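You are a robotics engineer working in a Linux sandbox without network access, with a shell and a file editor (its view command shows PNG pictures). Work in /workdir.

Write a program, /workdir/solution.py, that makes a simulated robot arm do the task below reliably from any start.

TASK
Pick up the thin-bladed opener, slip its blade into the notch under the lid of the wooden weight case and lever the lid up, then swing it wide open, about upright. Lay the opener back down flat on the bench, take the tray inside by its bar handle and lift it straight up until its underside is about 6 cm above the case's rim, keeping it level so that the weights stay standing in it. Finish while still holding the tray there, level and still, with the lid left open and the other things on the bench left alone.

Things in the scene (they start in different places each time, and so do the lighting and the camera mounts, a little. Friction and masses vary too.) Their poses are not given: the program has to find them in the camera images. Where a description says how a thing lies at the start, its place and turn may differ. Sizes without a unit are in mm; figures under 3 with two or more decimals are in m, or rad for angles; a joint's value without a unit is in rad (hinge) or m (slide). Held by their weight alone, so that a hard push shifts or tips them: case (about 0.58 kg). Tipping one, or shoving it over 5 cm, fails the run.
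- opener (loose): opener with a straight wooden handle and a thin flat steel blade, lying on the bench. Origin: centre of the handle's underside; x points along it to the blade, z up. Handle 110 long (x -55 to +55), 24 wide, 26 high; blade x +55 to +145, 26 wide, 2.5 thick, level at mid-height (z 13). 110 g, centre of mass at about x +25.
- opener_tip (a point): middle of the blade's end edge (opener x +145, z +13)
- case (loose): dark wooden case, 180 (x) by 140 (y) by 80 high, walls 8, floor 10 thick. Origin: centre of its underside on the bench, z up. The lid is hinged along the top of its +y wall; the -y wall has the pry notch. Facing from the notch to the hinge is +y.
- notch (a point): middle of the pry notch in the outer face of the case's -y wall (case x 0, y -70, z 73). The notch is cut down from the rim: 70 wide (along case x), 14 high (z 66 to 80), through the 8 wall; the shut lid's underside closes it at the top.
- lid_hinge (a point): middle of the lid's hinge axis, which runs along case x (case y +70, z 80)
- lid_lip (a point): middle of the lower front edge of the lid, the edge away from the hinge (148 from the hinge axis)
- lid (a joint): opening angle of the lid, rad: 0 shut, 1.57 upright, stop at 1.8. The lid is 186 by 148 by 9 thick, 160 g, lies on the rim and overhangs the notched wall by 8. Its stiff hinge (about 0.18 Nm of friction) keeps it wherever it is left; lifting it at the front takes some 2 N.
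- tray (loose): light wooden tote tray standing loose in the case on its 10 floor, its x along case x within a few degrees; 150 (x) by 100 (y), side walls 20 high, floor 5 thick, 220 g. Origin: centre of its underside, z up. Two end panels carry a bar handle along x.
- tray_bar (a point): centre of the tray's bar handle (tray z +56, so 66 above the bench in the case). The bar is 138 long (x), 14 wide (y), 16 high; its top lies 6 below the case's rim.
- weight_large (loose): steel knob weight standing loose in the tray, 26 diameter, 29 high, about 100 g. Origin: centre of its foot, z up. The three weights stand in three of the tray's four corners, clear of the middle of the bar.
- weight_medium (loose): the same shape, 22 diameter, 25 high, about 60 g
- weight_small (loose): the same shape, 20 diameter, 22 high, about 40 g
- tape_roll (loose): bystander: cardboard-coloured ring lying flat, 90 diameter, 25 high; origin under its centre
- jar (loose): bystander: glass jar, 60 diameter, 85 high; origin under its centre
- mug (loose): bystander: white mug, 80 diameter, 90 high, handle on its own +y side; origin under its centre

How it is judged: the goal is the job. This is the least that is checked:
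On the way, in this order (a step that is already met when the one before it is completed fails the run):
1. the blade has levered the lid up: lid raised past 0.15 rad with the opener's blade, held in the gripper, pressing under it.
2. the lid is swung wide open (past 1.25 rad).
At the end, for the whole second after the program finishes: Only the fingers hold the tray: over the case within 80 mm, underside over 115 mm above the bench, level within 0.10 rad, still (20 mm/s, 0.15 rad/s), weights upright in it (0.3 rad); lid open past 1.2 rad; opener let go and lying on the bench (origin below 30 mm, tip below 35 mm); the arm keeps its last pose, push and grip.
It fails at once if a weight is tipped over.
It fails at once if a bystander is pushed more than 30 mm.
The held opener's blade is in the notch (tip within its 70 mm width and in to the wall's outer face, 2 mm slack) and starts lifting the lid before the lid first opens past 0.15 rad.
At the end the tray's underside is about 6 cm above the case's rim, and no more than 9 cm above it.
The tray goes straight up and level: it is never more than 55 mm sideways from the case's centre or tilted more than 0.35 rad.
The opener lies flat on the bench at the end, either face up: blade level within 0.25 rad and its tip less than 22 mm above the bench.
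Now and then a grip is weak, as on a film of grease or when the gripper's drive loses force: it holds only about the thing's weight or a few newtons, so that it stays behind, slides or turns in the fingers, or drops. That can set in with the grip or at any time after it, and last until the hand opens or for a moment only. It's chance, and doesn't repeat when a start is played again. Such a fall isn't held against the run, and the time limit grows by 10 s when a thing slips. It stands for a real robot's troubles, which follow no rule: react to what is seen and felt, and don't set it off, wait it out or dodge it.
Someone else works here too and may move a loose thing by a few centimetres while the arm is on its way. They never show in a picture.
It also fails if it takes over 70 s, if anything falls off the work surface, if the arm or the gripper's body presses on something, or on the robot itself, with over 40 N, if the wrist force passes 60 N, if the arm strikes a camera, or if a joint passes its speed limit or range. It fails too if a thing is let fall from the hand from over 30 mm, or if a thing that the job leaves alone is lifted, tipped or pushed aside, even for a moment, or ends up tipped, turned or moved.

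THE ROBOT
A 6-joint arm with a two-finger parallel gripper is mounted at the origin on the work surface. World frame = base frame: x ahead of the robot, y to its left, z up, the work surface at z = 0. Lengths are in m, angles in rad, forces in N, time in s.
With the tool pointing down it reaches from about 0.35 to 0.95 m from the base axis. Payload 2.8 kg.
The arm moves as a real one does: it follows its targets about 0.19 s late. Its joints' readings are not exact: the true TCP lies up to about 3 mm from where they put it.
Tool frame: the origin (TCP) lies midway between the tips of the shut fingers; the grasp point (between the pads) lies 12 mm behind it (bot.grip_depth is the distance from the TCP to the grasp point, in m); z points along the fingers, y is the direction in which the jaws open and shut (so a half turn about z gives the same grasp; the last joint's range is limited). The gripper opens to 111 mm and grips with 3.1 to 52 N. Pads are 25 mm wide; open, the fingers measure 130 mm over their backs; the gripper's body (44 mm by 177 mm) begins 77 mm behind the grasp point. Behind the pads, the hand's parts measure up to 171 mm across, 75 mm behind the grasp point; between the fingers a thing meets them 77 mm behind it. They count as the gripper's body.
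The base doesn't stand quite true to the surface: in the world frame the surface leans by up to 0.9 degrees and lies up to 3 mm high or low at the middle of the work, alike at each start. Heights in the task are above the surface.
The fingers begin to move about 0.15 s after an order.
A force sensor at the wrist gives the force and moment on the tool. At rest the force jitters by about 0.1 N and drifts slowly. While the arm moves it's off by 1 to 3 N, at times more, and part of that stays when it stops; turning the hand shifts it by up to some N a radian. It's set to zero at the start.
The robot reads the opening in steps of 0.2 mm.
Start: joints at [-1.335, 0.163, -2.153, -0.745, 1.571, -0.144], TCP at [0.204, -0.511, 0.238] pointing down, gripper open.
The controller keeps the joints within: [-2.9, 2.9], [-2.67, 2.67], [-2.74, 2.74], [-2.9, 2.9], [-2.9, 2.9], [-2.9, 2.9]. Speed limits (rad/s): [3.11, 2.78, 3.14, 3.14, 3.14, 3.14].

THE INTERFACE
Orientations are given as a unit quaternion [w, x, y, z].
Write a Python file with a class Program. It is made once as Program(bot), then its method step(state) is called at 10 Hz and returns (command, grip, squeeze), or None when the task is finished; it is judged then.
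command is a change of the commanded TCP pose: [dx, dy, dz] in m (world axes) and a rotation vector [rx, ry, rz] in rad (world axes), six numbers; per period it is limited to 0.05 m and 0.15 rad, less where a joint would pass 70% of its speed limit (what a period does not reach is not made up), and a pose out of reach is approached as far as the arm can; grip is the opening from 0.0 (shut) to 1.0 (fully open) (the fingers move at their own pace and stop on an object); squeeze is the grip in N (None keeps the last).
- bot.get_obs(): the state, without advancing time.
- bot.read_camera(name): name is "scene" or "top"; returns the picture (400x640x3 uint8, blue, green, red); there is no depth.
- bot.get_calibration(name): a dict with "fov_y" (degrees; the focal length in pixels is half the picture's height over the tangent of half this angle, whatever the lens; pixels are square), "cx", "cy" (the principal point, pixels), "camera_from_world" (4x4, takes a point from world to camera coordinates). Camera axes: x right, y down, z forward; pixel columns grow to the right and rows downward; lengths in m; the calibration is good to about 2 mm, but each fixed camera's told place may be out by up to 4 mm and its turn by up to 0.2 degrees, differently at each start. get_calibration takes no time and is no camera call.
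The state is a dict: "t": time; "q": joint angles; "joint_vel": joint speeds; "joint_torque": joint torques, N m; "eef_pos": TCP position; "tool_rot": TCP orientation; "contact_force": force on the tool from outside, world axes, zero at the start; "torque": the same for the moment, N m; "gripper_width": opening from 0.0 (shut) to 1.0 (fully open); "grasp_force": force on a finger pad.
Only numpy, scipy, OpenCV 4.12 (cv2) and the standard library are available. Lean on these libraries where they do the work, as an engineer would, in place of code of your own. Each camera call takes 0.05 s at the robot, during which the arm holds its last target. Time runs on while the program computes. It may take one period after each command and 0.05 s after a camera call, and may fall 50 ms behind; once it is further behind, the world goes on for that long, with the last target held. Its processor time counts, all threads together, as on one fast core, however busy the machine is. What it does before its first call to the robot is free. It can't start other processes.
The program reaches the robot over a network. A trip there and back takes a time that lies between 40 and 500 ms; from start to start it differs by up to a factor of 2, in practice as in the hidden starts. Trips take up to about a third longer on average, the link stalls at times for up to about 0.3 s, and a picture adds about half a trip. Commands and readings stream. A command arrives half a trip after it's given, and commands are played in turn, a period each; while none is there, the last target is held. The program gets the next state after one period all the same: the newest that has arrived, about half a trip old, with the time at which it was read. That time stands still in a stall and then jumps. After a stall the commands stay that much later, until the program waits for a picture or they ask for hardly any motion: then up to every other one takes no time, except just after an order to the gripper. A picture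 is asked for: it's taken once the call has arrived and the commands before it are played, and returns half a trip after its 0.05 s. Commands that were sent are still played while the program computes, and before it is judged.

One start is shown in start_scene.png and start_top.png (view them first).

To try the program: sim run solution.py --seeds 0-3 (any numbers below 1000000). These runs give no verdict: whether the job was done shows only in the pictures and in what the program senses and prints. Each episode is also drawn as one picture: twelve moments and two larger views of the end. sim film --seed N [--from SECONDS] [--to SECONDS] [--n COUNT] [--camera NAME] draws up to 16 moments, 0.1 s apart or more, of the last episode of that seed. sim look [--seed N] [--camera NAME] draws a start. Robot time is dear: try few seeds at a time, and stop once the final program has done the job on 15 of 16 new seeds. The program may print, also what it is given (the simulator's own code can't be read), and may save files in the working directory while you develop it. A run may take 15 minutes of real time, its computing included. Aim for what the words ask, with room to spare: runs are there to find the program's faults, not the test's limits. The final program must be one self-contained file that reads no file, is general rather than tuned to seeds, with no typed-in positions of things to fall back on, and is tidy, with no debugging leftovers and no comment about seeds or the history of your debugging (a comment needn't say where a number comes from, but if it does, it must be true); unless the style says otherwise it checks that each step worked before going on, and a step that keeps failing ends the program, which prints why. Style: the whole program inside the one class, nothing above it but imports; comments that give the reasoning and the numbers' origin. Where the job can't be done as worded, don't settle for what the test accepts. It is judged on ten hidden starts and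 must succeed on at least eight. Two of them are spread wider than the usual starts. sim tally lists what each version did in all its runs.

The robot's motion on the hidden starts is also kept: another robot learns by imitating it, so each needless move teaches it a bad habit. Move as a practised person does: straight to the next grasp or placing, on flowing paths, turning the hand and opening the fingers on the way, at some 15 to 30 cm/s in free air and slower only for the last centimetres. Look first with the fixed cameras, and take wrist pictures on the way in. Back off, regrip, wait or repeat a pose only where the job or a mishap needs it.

View /workdir/start_scene.png

View /workdir/start_top.png

```bash
cd /workdir; ls -la; sim --help; sim run --help; sim look --help; sim film --help; nproc; python3 -V
```

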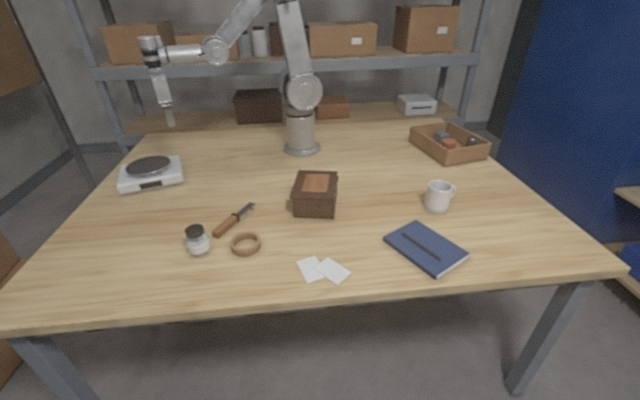

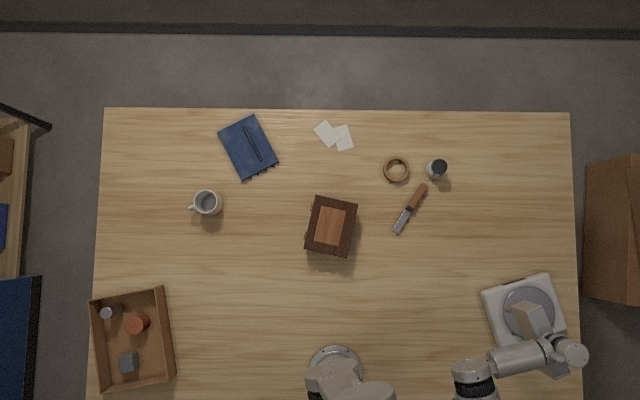

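```text
total 664
drwxr-xr-x  3 agent agent   4096 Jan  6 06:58 .
drwxr-xr-x 23 root  root    4096 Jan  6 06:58 ..
drwxr-xr-x  2 agent agent   4096 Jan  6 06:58 pics
-rw-r--r--  1 agent agent 326887 Jan  1  1970 start_scene.png
-rw-r--r--  1 agent agent 337055 Jan  1  1970 start_top.png
usage: sim [-h] {run,look,film,tally} ...

positional arguments:
  {run,look,film,tally}

options:
  -h, --help            show this help message and exit
usage: sim run [-h] [--seeds SEEDS] [--film] program

positional arguments:
  program

options:
  -h, --help     show this help message and exit
  --seeds SEEDS
  --film
usage: sim look [-h] [--seed SEED] [--camera CAMERA]

options:
  -h, --help       show this help message and exit
  --seed SEED
  --camera CAMERA
usage: sim film [-h] [--seed SEED] [--from START] [--to STOP] [--n N]
                [--camera CAMERA]

options:
  -h, --help       show this help message and exit
  --seed SEED
  --from START
  --to STOP
  --n N
  --camera CAMERA
4
Python 3.13.15
```

```bash
cd /workdir; for s in 0 1 2; do sim look --seed $s; done; sim look --seed 0 --camera top; ls -la . pics; sim tally; python3 -c "import matplotlib; print(matplotlib.__version__)"; python3 -c "import scipy,numpy,cv2;print(scipy.__version__,numpy.__version__,cv2.__version__)"
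```

```text
picture: /workdir/pics/look_1.png
picture: /workdir/pics/look_2.png
picture: /workdir/pics/look_3.png
picture: /workdir/pics/look_4.png
.:
total 664
drwxr-xr-x  3 agent agent   4096 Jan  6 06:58 .
drwxr-xr-x 23 root  root    4096 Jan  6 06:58 ..
drwxr-xr-x  2 agent agent   4096 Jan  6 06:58 pics
-rw-r--r--  1 agent agent 326887 Jan  1  1970 start_scene.png
-rw-r--r--  1 agent agent 337055 Jan  1  1970 start_top.png

pics:
total 1352
drwxr-xr-x 2 agent agent   4096 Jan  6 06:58 .
drwxr-xr-x 3 agent agent   4096 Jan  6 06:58 ..
-rw-r--r-- 1 agent agent 338674 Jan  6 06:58 look_1.png
-rw-r--r-- 1 agent agent 344139 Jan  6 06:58 look_2.png
-rw-r--r-- 1 agent agent 343814 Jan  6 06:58 look_3.png
-rw-r--r-- 1 agent agent 340114 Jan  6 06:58 look_4.png
no runs yet
1.16.1 2.3.5 4.12.0
Traceback (most recent call last):
  File "<string>", line 1, in <module>
    import matplotlib; print(matplotlib.__version__)
    ^^^^^^^^^^^^^^^^^
ModuleNotFoundError: No module named 'matplotlib'
```

```bash
cd /workdir; mkdir -p data dev; cat > dev/cap.py <<'E'
import numpy as np, pickle, time, os
class Program:
    def __init__(s, bot):
        s.bot=bot
        d={'obs':bot.get_obs(),'cal':{},'im':{}}
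        for n in ('top','scene'):
            d['cal'][n]=bot.get_calibration(n)
            d['im'][n]=[bot.read_camera(n) for i in range(2)]
            print(n,bot.get_obs()['t'])
        k=len(os.listdir('/workdir/data'))
        if k==0: print(d['obs'],d['cal'],bot.grip_depth,[a for a in dir(bot) if a[0]!='_'])
        pickle.dump(d,open('/workdir/data/c%03d_%d.pkl'%(k,os.getpid()),'wb'))
        print('saved',k,os.getpid())
    def step(s,st): return None
E
sim run dev/cap.py --seeds 0-1; ls data
```

```text
seed 0: ran (1.83 s)
  peaks (forces smoothed over 0.04 s; joint_speed as a share of its limit): {'wrist_N': 0.02, 'joint_speed': 0.0}
  printed:
    top 0.2417
    scene 0.5083
    saved 1 1089
seed 1: ran (1.82 s)
  peaks (forces smoothed over 0.04 s; joint_speed as a share of its limit): {'wrist_N': 0.02, 'joint_speed': 0.0}
  printed:
    top 0.2333
    scene 0.4917
    {'t': 0.0, 'q': array([-1.33539464,  0.16309972, -2.15382203, -0.7445169 ,  1.57080807,
           -0.14438245]), 'joint_vel': array([-0.00078294,  0.0005754 , -0.00217503, -0.00033054,  0.00342105,
            0.00265434]), 'joint_torque': array([ 3.05332152e-02, -2.29741046e+01,  1.65816216e+01, -4.36188368e+00,
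            7.57952771e-03,  3.80601840e-03]), 'eef_pos': array([ 0.20379875, -0.51036987,  0.23783487]), 'tool_rot': array([-5.46575312e-04,  8.27864451e-01, -5.60927628e-01, -5.90022465e-04]), 'contact_force': array([0., 0., 0.]), 'torque': array([0.01383667, 0.00922391, 0.00521381]), 'grasp_force': 0.0, 'gripper_width': 0.9998377793799567} {'top': {'fov_y': 51.7233360943987, 'cx': 324.59828460652255, 'cy': 198.78071652491798, 'camera_from_world': array([[-0.02016305, -0.99979413,  0.00226951,  0.04188149],
           [-0.99408204,  0.01980539, -0.10681123,  0.58528466],
           [ 0.1067443 , -0.00440971, -0.99427673,  1.40500474],
           [ 0.        ,  0.        ,  0.        ,  1.        ]])}, 'scene': {'fov_y': 64.10118091528793, 'cx': 319.9865698555731, 'cy': 197.5549338280441, 'camera_from_world': array([[ 0.14141928,  0.98994385,  0.00342866, -0.12204766],
           [ 0.52755855, -0.07243324, -0.84642507, -0.24314546],
           [-0.83766495,  0.12150964, -0.5324968 ,  1.55361425],
           [ 0.        ,  0.        ,  0.        ,  1.        ]])}} 0.0115 ['PlanningError', 'get_calibration', 'get_obs', 'grip_depth', 'read_camera']
    saved 0 1088
2 run
c000_1088.pkl
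c001_1089.pkl
```

```bash
cd /workdir; sed -i 's/if k==0: print.*/pass/' dev/cap.py; sim run dev/cap.py --seeds 2-19 > dev/cap.log; python3 - <<'E'
import re,glob,os
t=open('dev/cap.log').read()
m=dict((int(p),int(s)) for s,p in re.findall(r'seed (\d+):.*?saved \d+ (\d+)',t,re.S))
m.update({1088:1,1089:0})
for f in glob.glob('data/c*.pkl'):
    os.rename(f,'data/s%d.pkl'%m[int(f.split('_')[1][:-4])])
print(re.findall(r'ran \((.*?)\)',t))
import pickle,cv2,numpy as np
for n in ('top','scene'):
  ims=[pickle.load(open('data/s%d.pkl'%s,'rb'))['im'][n][0] for s in range(12)]
  cv2.imwrite('dev/m_%s.png'%n,np.vstack([np.hstack(ims[i*3:i*3+3]) for i in range(4)]))
E
ls data
```

View /workdir/dev/m_top.png

View /workdir/dev/m_scene.png

```text
['1.77 s', '1.75 s', '1.74 s', '1.74 s', '1.77 s', '1.8 s', '1.9 s', '1.77 s', '1.75 s', '1.82 s', '1.87 s', '1.81 s', '1.83 s', '1.78 s', '1.83 s', '1.74 s', '1.75 s', '1.77 s']
s0.pkl
s1.pkl
s10.pkl
s11.pkl
s12.pkl
s13.pkl
s14.pkl
s15.pkl
s16.pkl
s17.pkl
s18.pkl
s19.pkl
s2.pkl
s3.pkl
s4.pkl
s5.pkl
s6.pkl
s7.pkl
s8.pkl
s9.pkl
```

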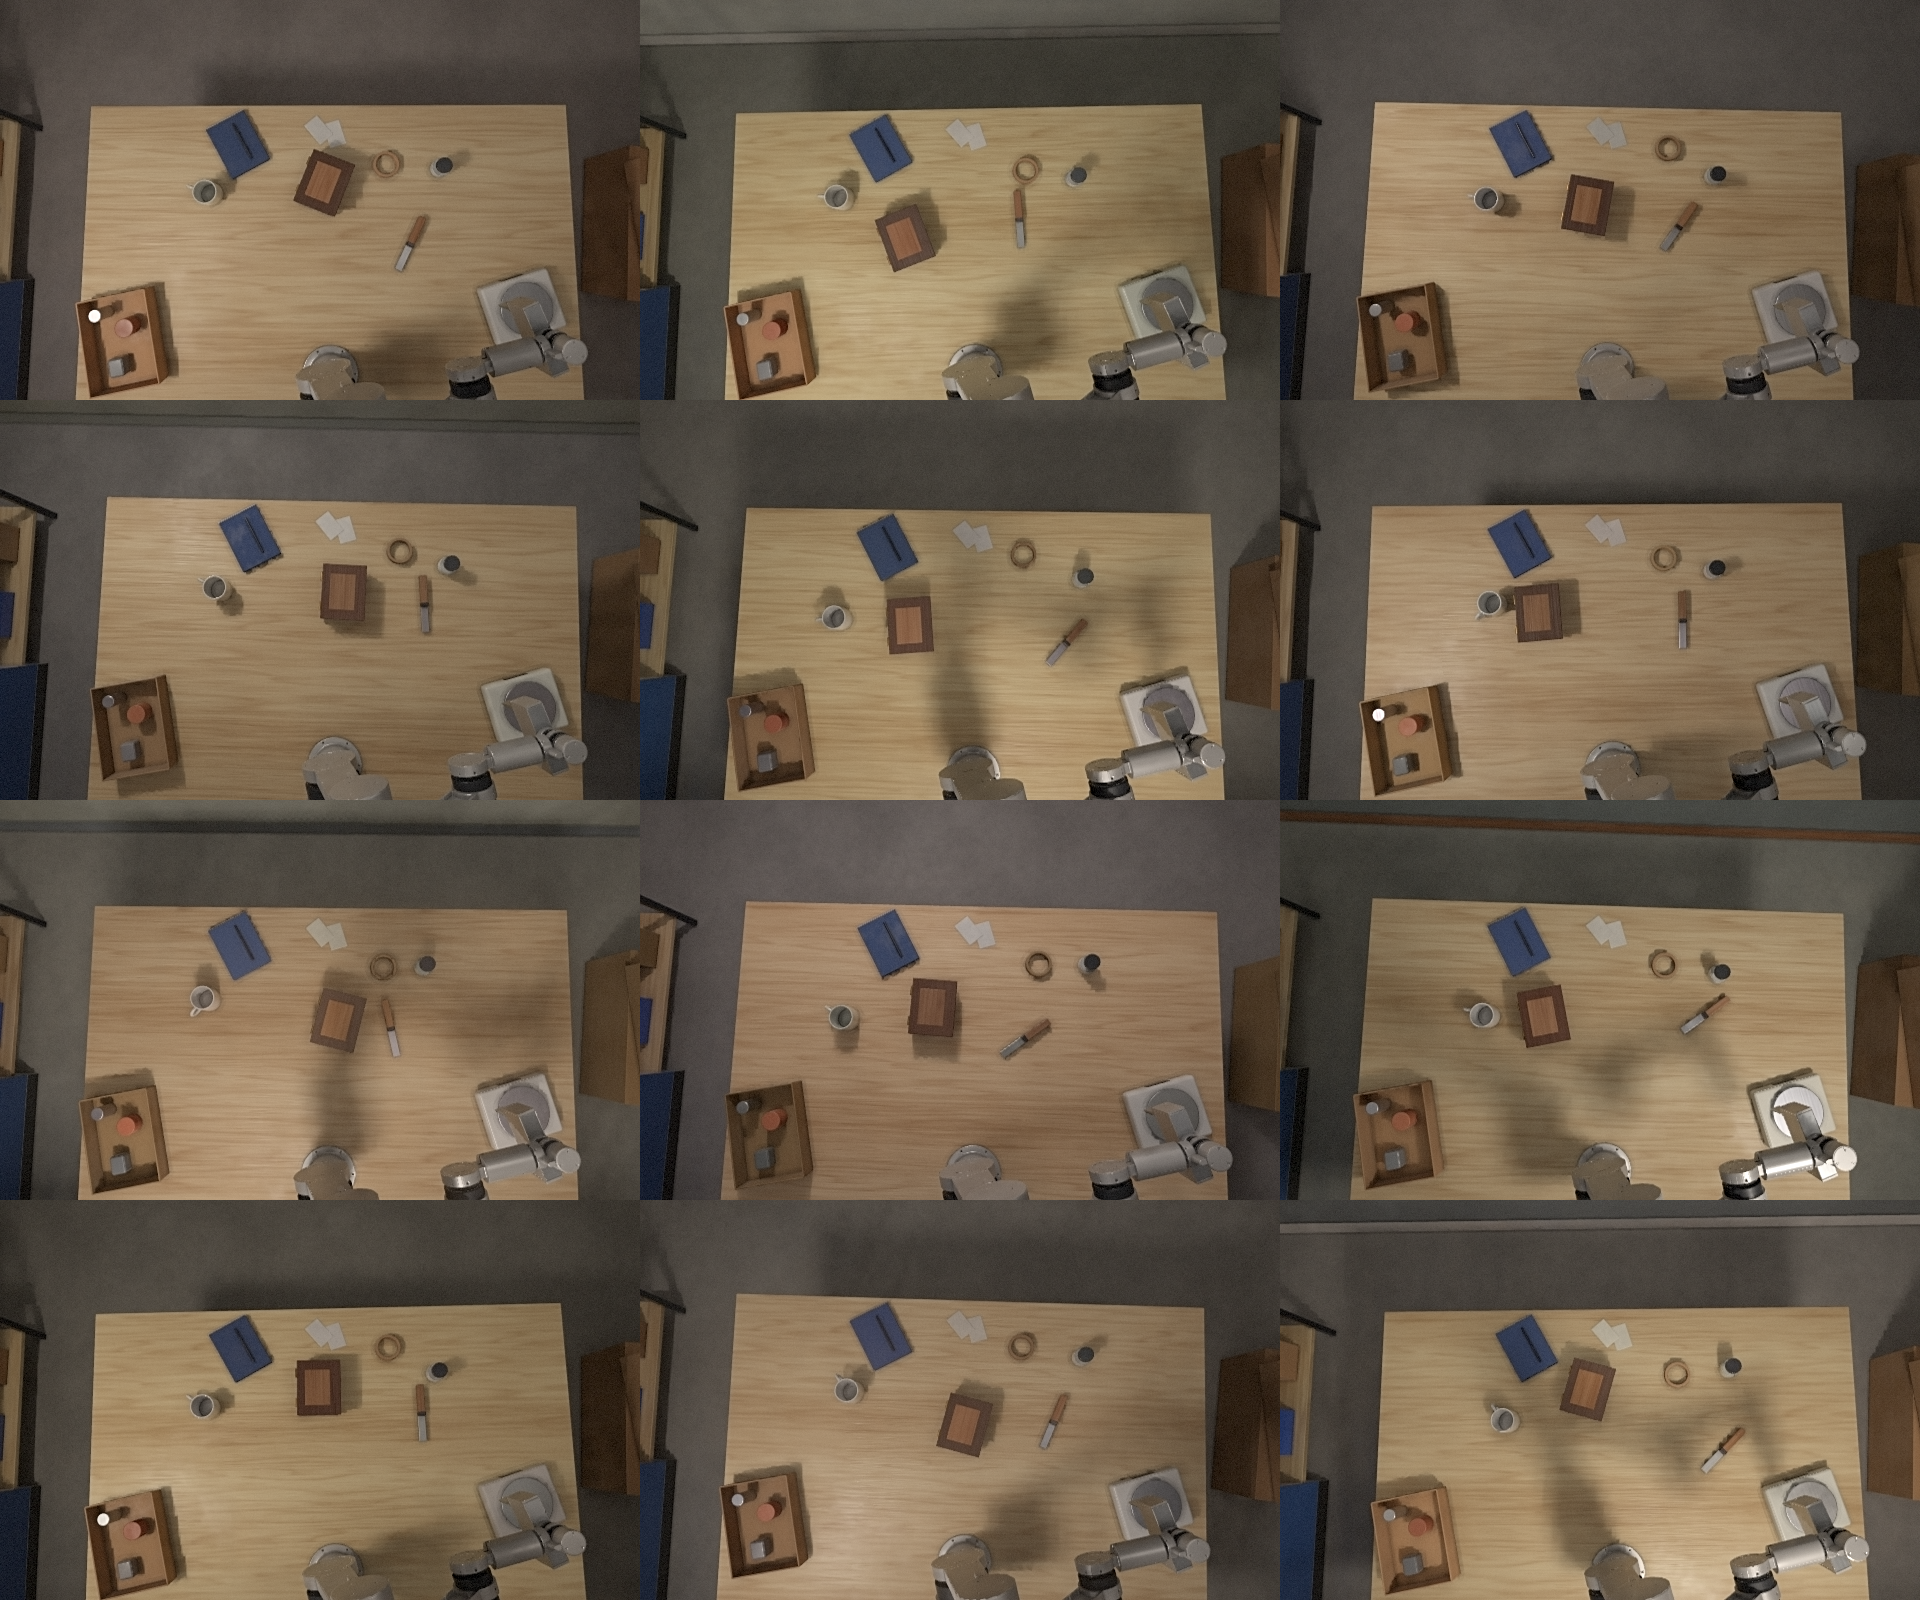

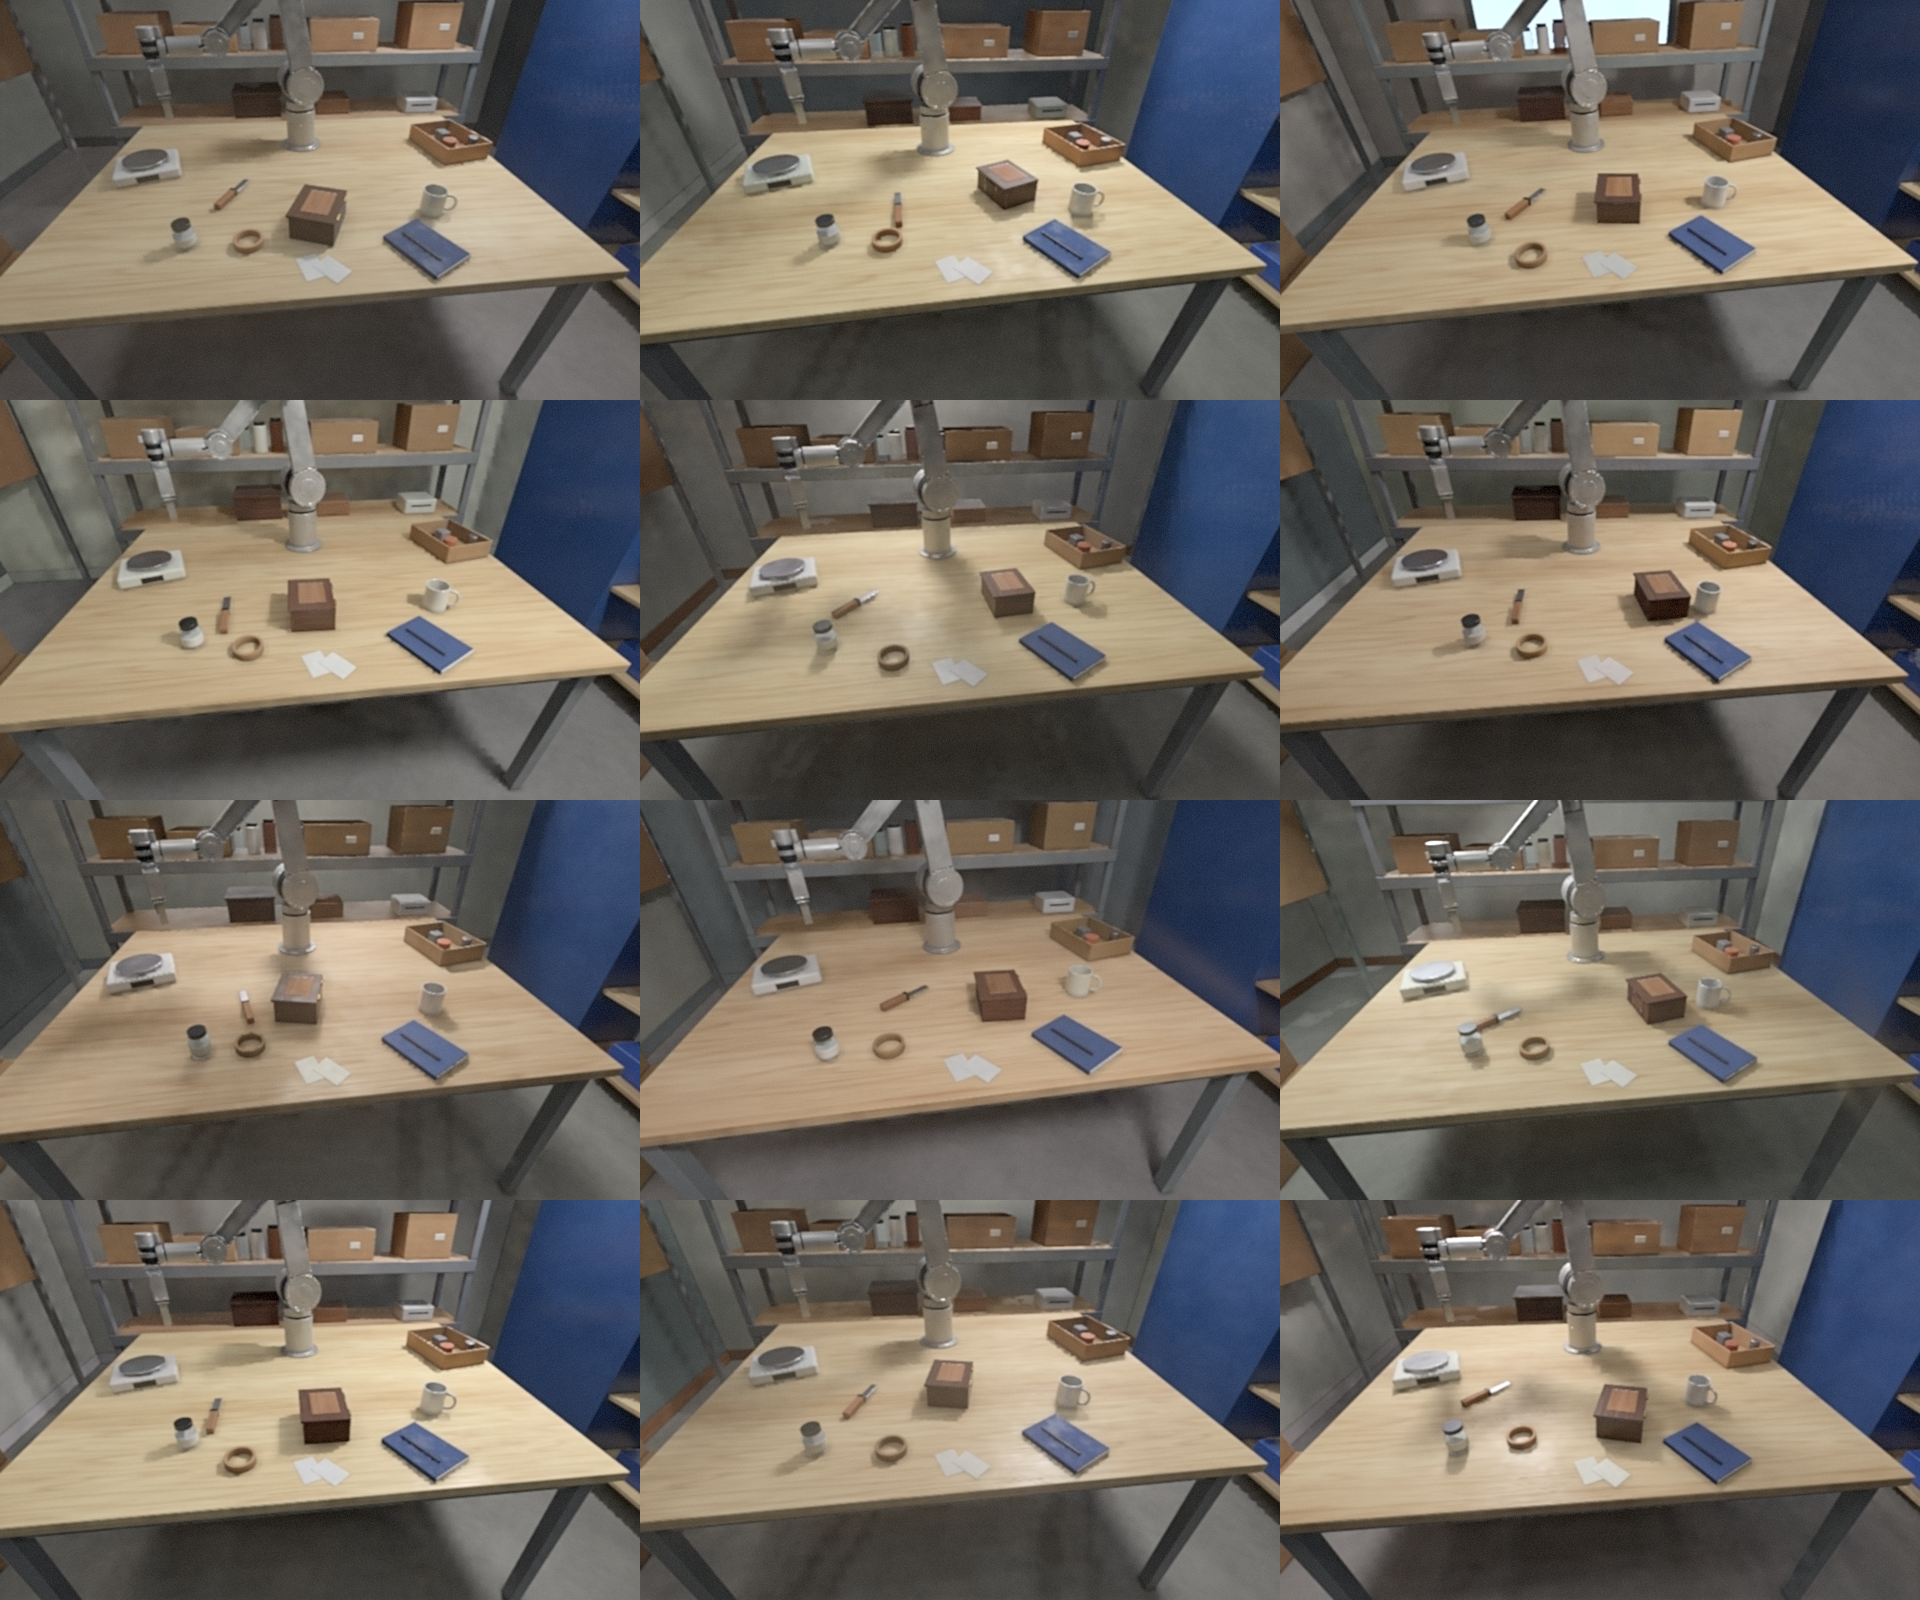

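```bash
cd /workdir; cat > dev/u.py <<'E'
import pickle,cv2,numpy as np
def load(s): return pickle.load(open('/workdir/data/s%d.pkl'%s,'rb'))
def proj(c,P):
    P=np.asarray(P,float);T=c['camera_from_world'];f=200/np.tan(np.radians(c['fov_y'])/2)
    Q=P@T[:3,:3].T+T[:3,3]
    return Q[...,:2]/Q[...,2:]*f+[c['cx'],c['cy']]
def grid(ims,n):
    ims=list(ims)
    while len(ims)%n: ims.append(ims[0]*0)
    return np.vstack([np.hstack(ims[i:i+n]) for i in range(0,len(ims),n)])
E
cd dev; python3 - <<'E'
from u import *
o=[]
for s in (0,1,7,8):
    d=load(s)
    a=np.mean(d['im']['top'],0).astype(np.uint8)[130:290,220:460]
    b=np.mean(d['im']['scene'],0).astype(np.uint8)[130:290,170:410]
    o+=[cv2.resize(x,None,fx=4,fy=4,interpolation=cv2.INTER_CUBIC) for x in (a,b)]
cv2.imwrite('z.png',grid(o[:4],2));cv2.imwrite('z2.png',grid(o[4:],2))
for s in range(6):
  for n in ('top','scene'):
    c=load(s)['cal'][n];T=c['camera_from_world'];print(n,c['fov_y'],c['cx'],c['cy'],-T[:3,:3].T@T[:3,3])
E
```

View /workdir/dev/z.png

View /workdir/dev/z2.png

```text
top 51.7233360943987 324.59828460652255 198.78071652491798 [0.44775655 0.02655569 1.43680443]
scene 64.10118091528793 319.9865698555731 197.5549338280441 [ 1.4449572  -0.06340605  0.65826375]
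top 51.7233360943987 324.59828460652255 198.78071652491798 [0.43268919 0.03647674 1.45938344]
scene 64.10118091528793 319.9865698555731 197.5549338280441 [ 1.44694156 -0.0855706   0.62190866]
top 51.7233360943987 324.59828460652255 198.78071652491798 [0.44236061 0.05440243 1.46239127]
scene 64.10118091528793 319.9865698555731 197.5549338280441 [ 1.46492531 -0.05891661  0.64602606]
top 51.7233360943987 324.59828460652255 198.78071652491798 [0.45562092 0.03748599 1.4638214 ]
scene 64.10118091528793 319.9865698555731 197.5549338280441 [ 1.46349657 -0.07480369  0.64722667]
top 51.7233360943987 324.59828460652255 198.78071652491798 [0.4333285  0.02368386 1.463706  ]
scene 64.10118091528793 319.9865698555731 197.5549338280441 [ 1.46128491 -0.04912436  0.64503388]
top 51.7233360943987 324.59828460652255 198.78071652491798 [0.44161739 0.0489329  1.45068834]
scene 64.10118091528793 319.9865698555731 197.5549338280441 [ 1.45035493 -0.07693583  0.64503959]
```

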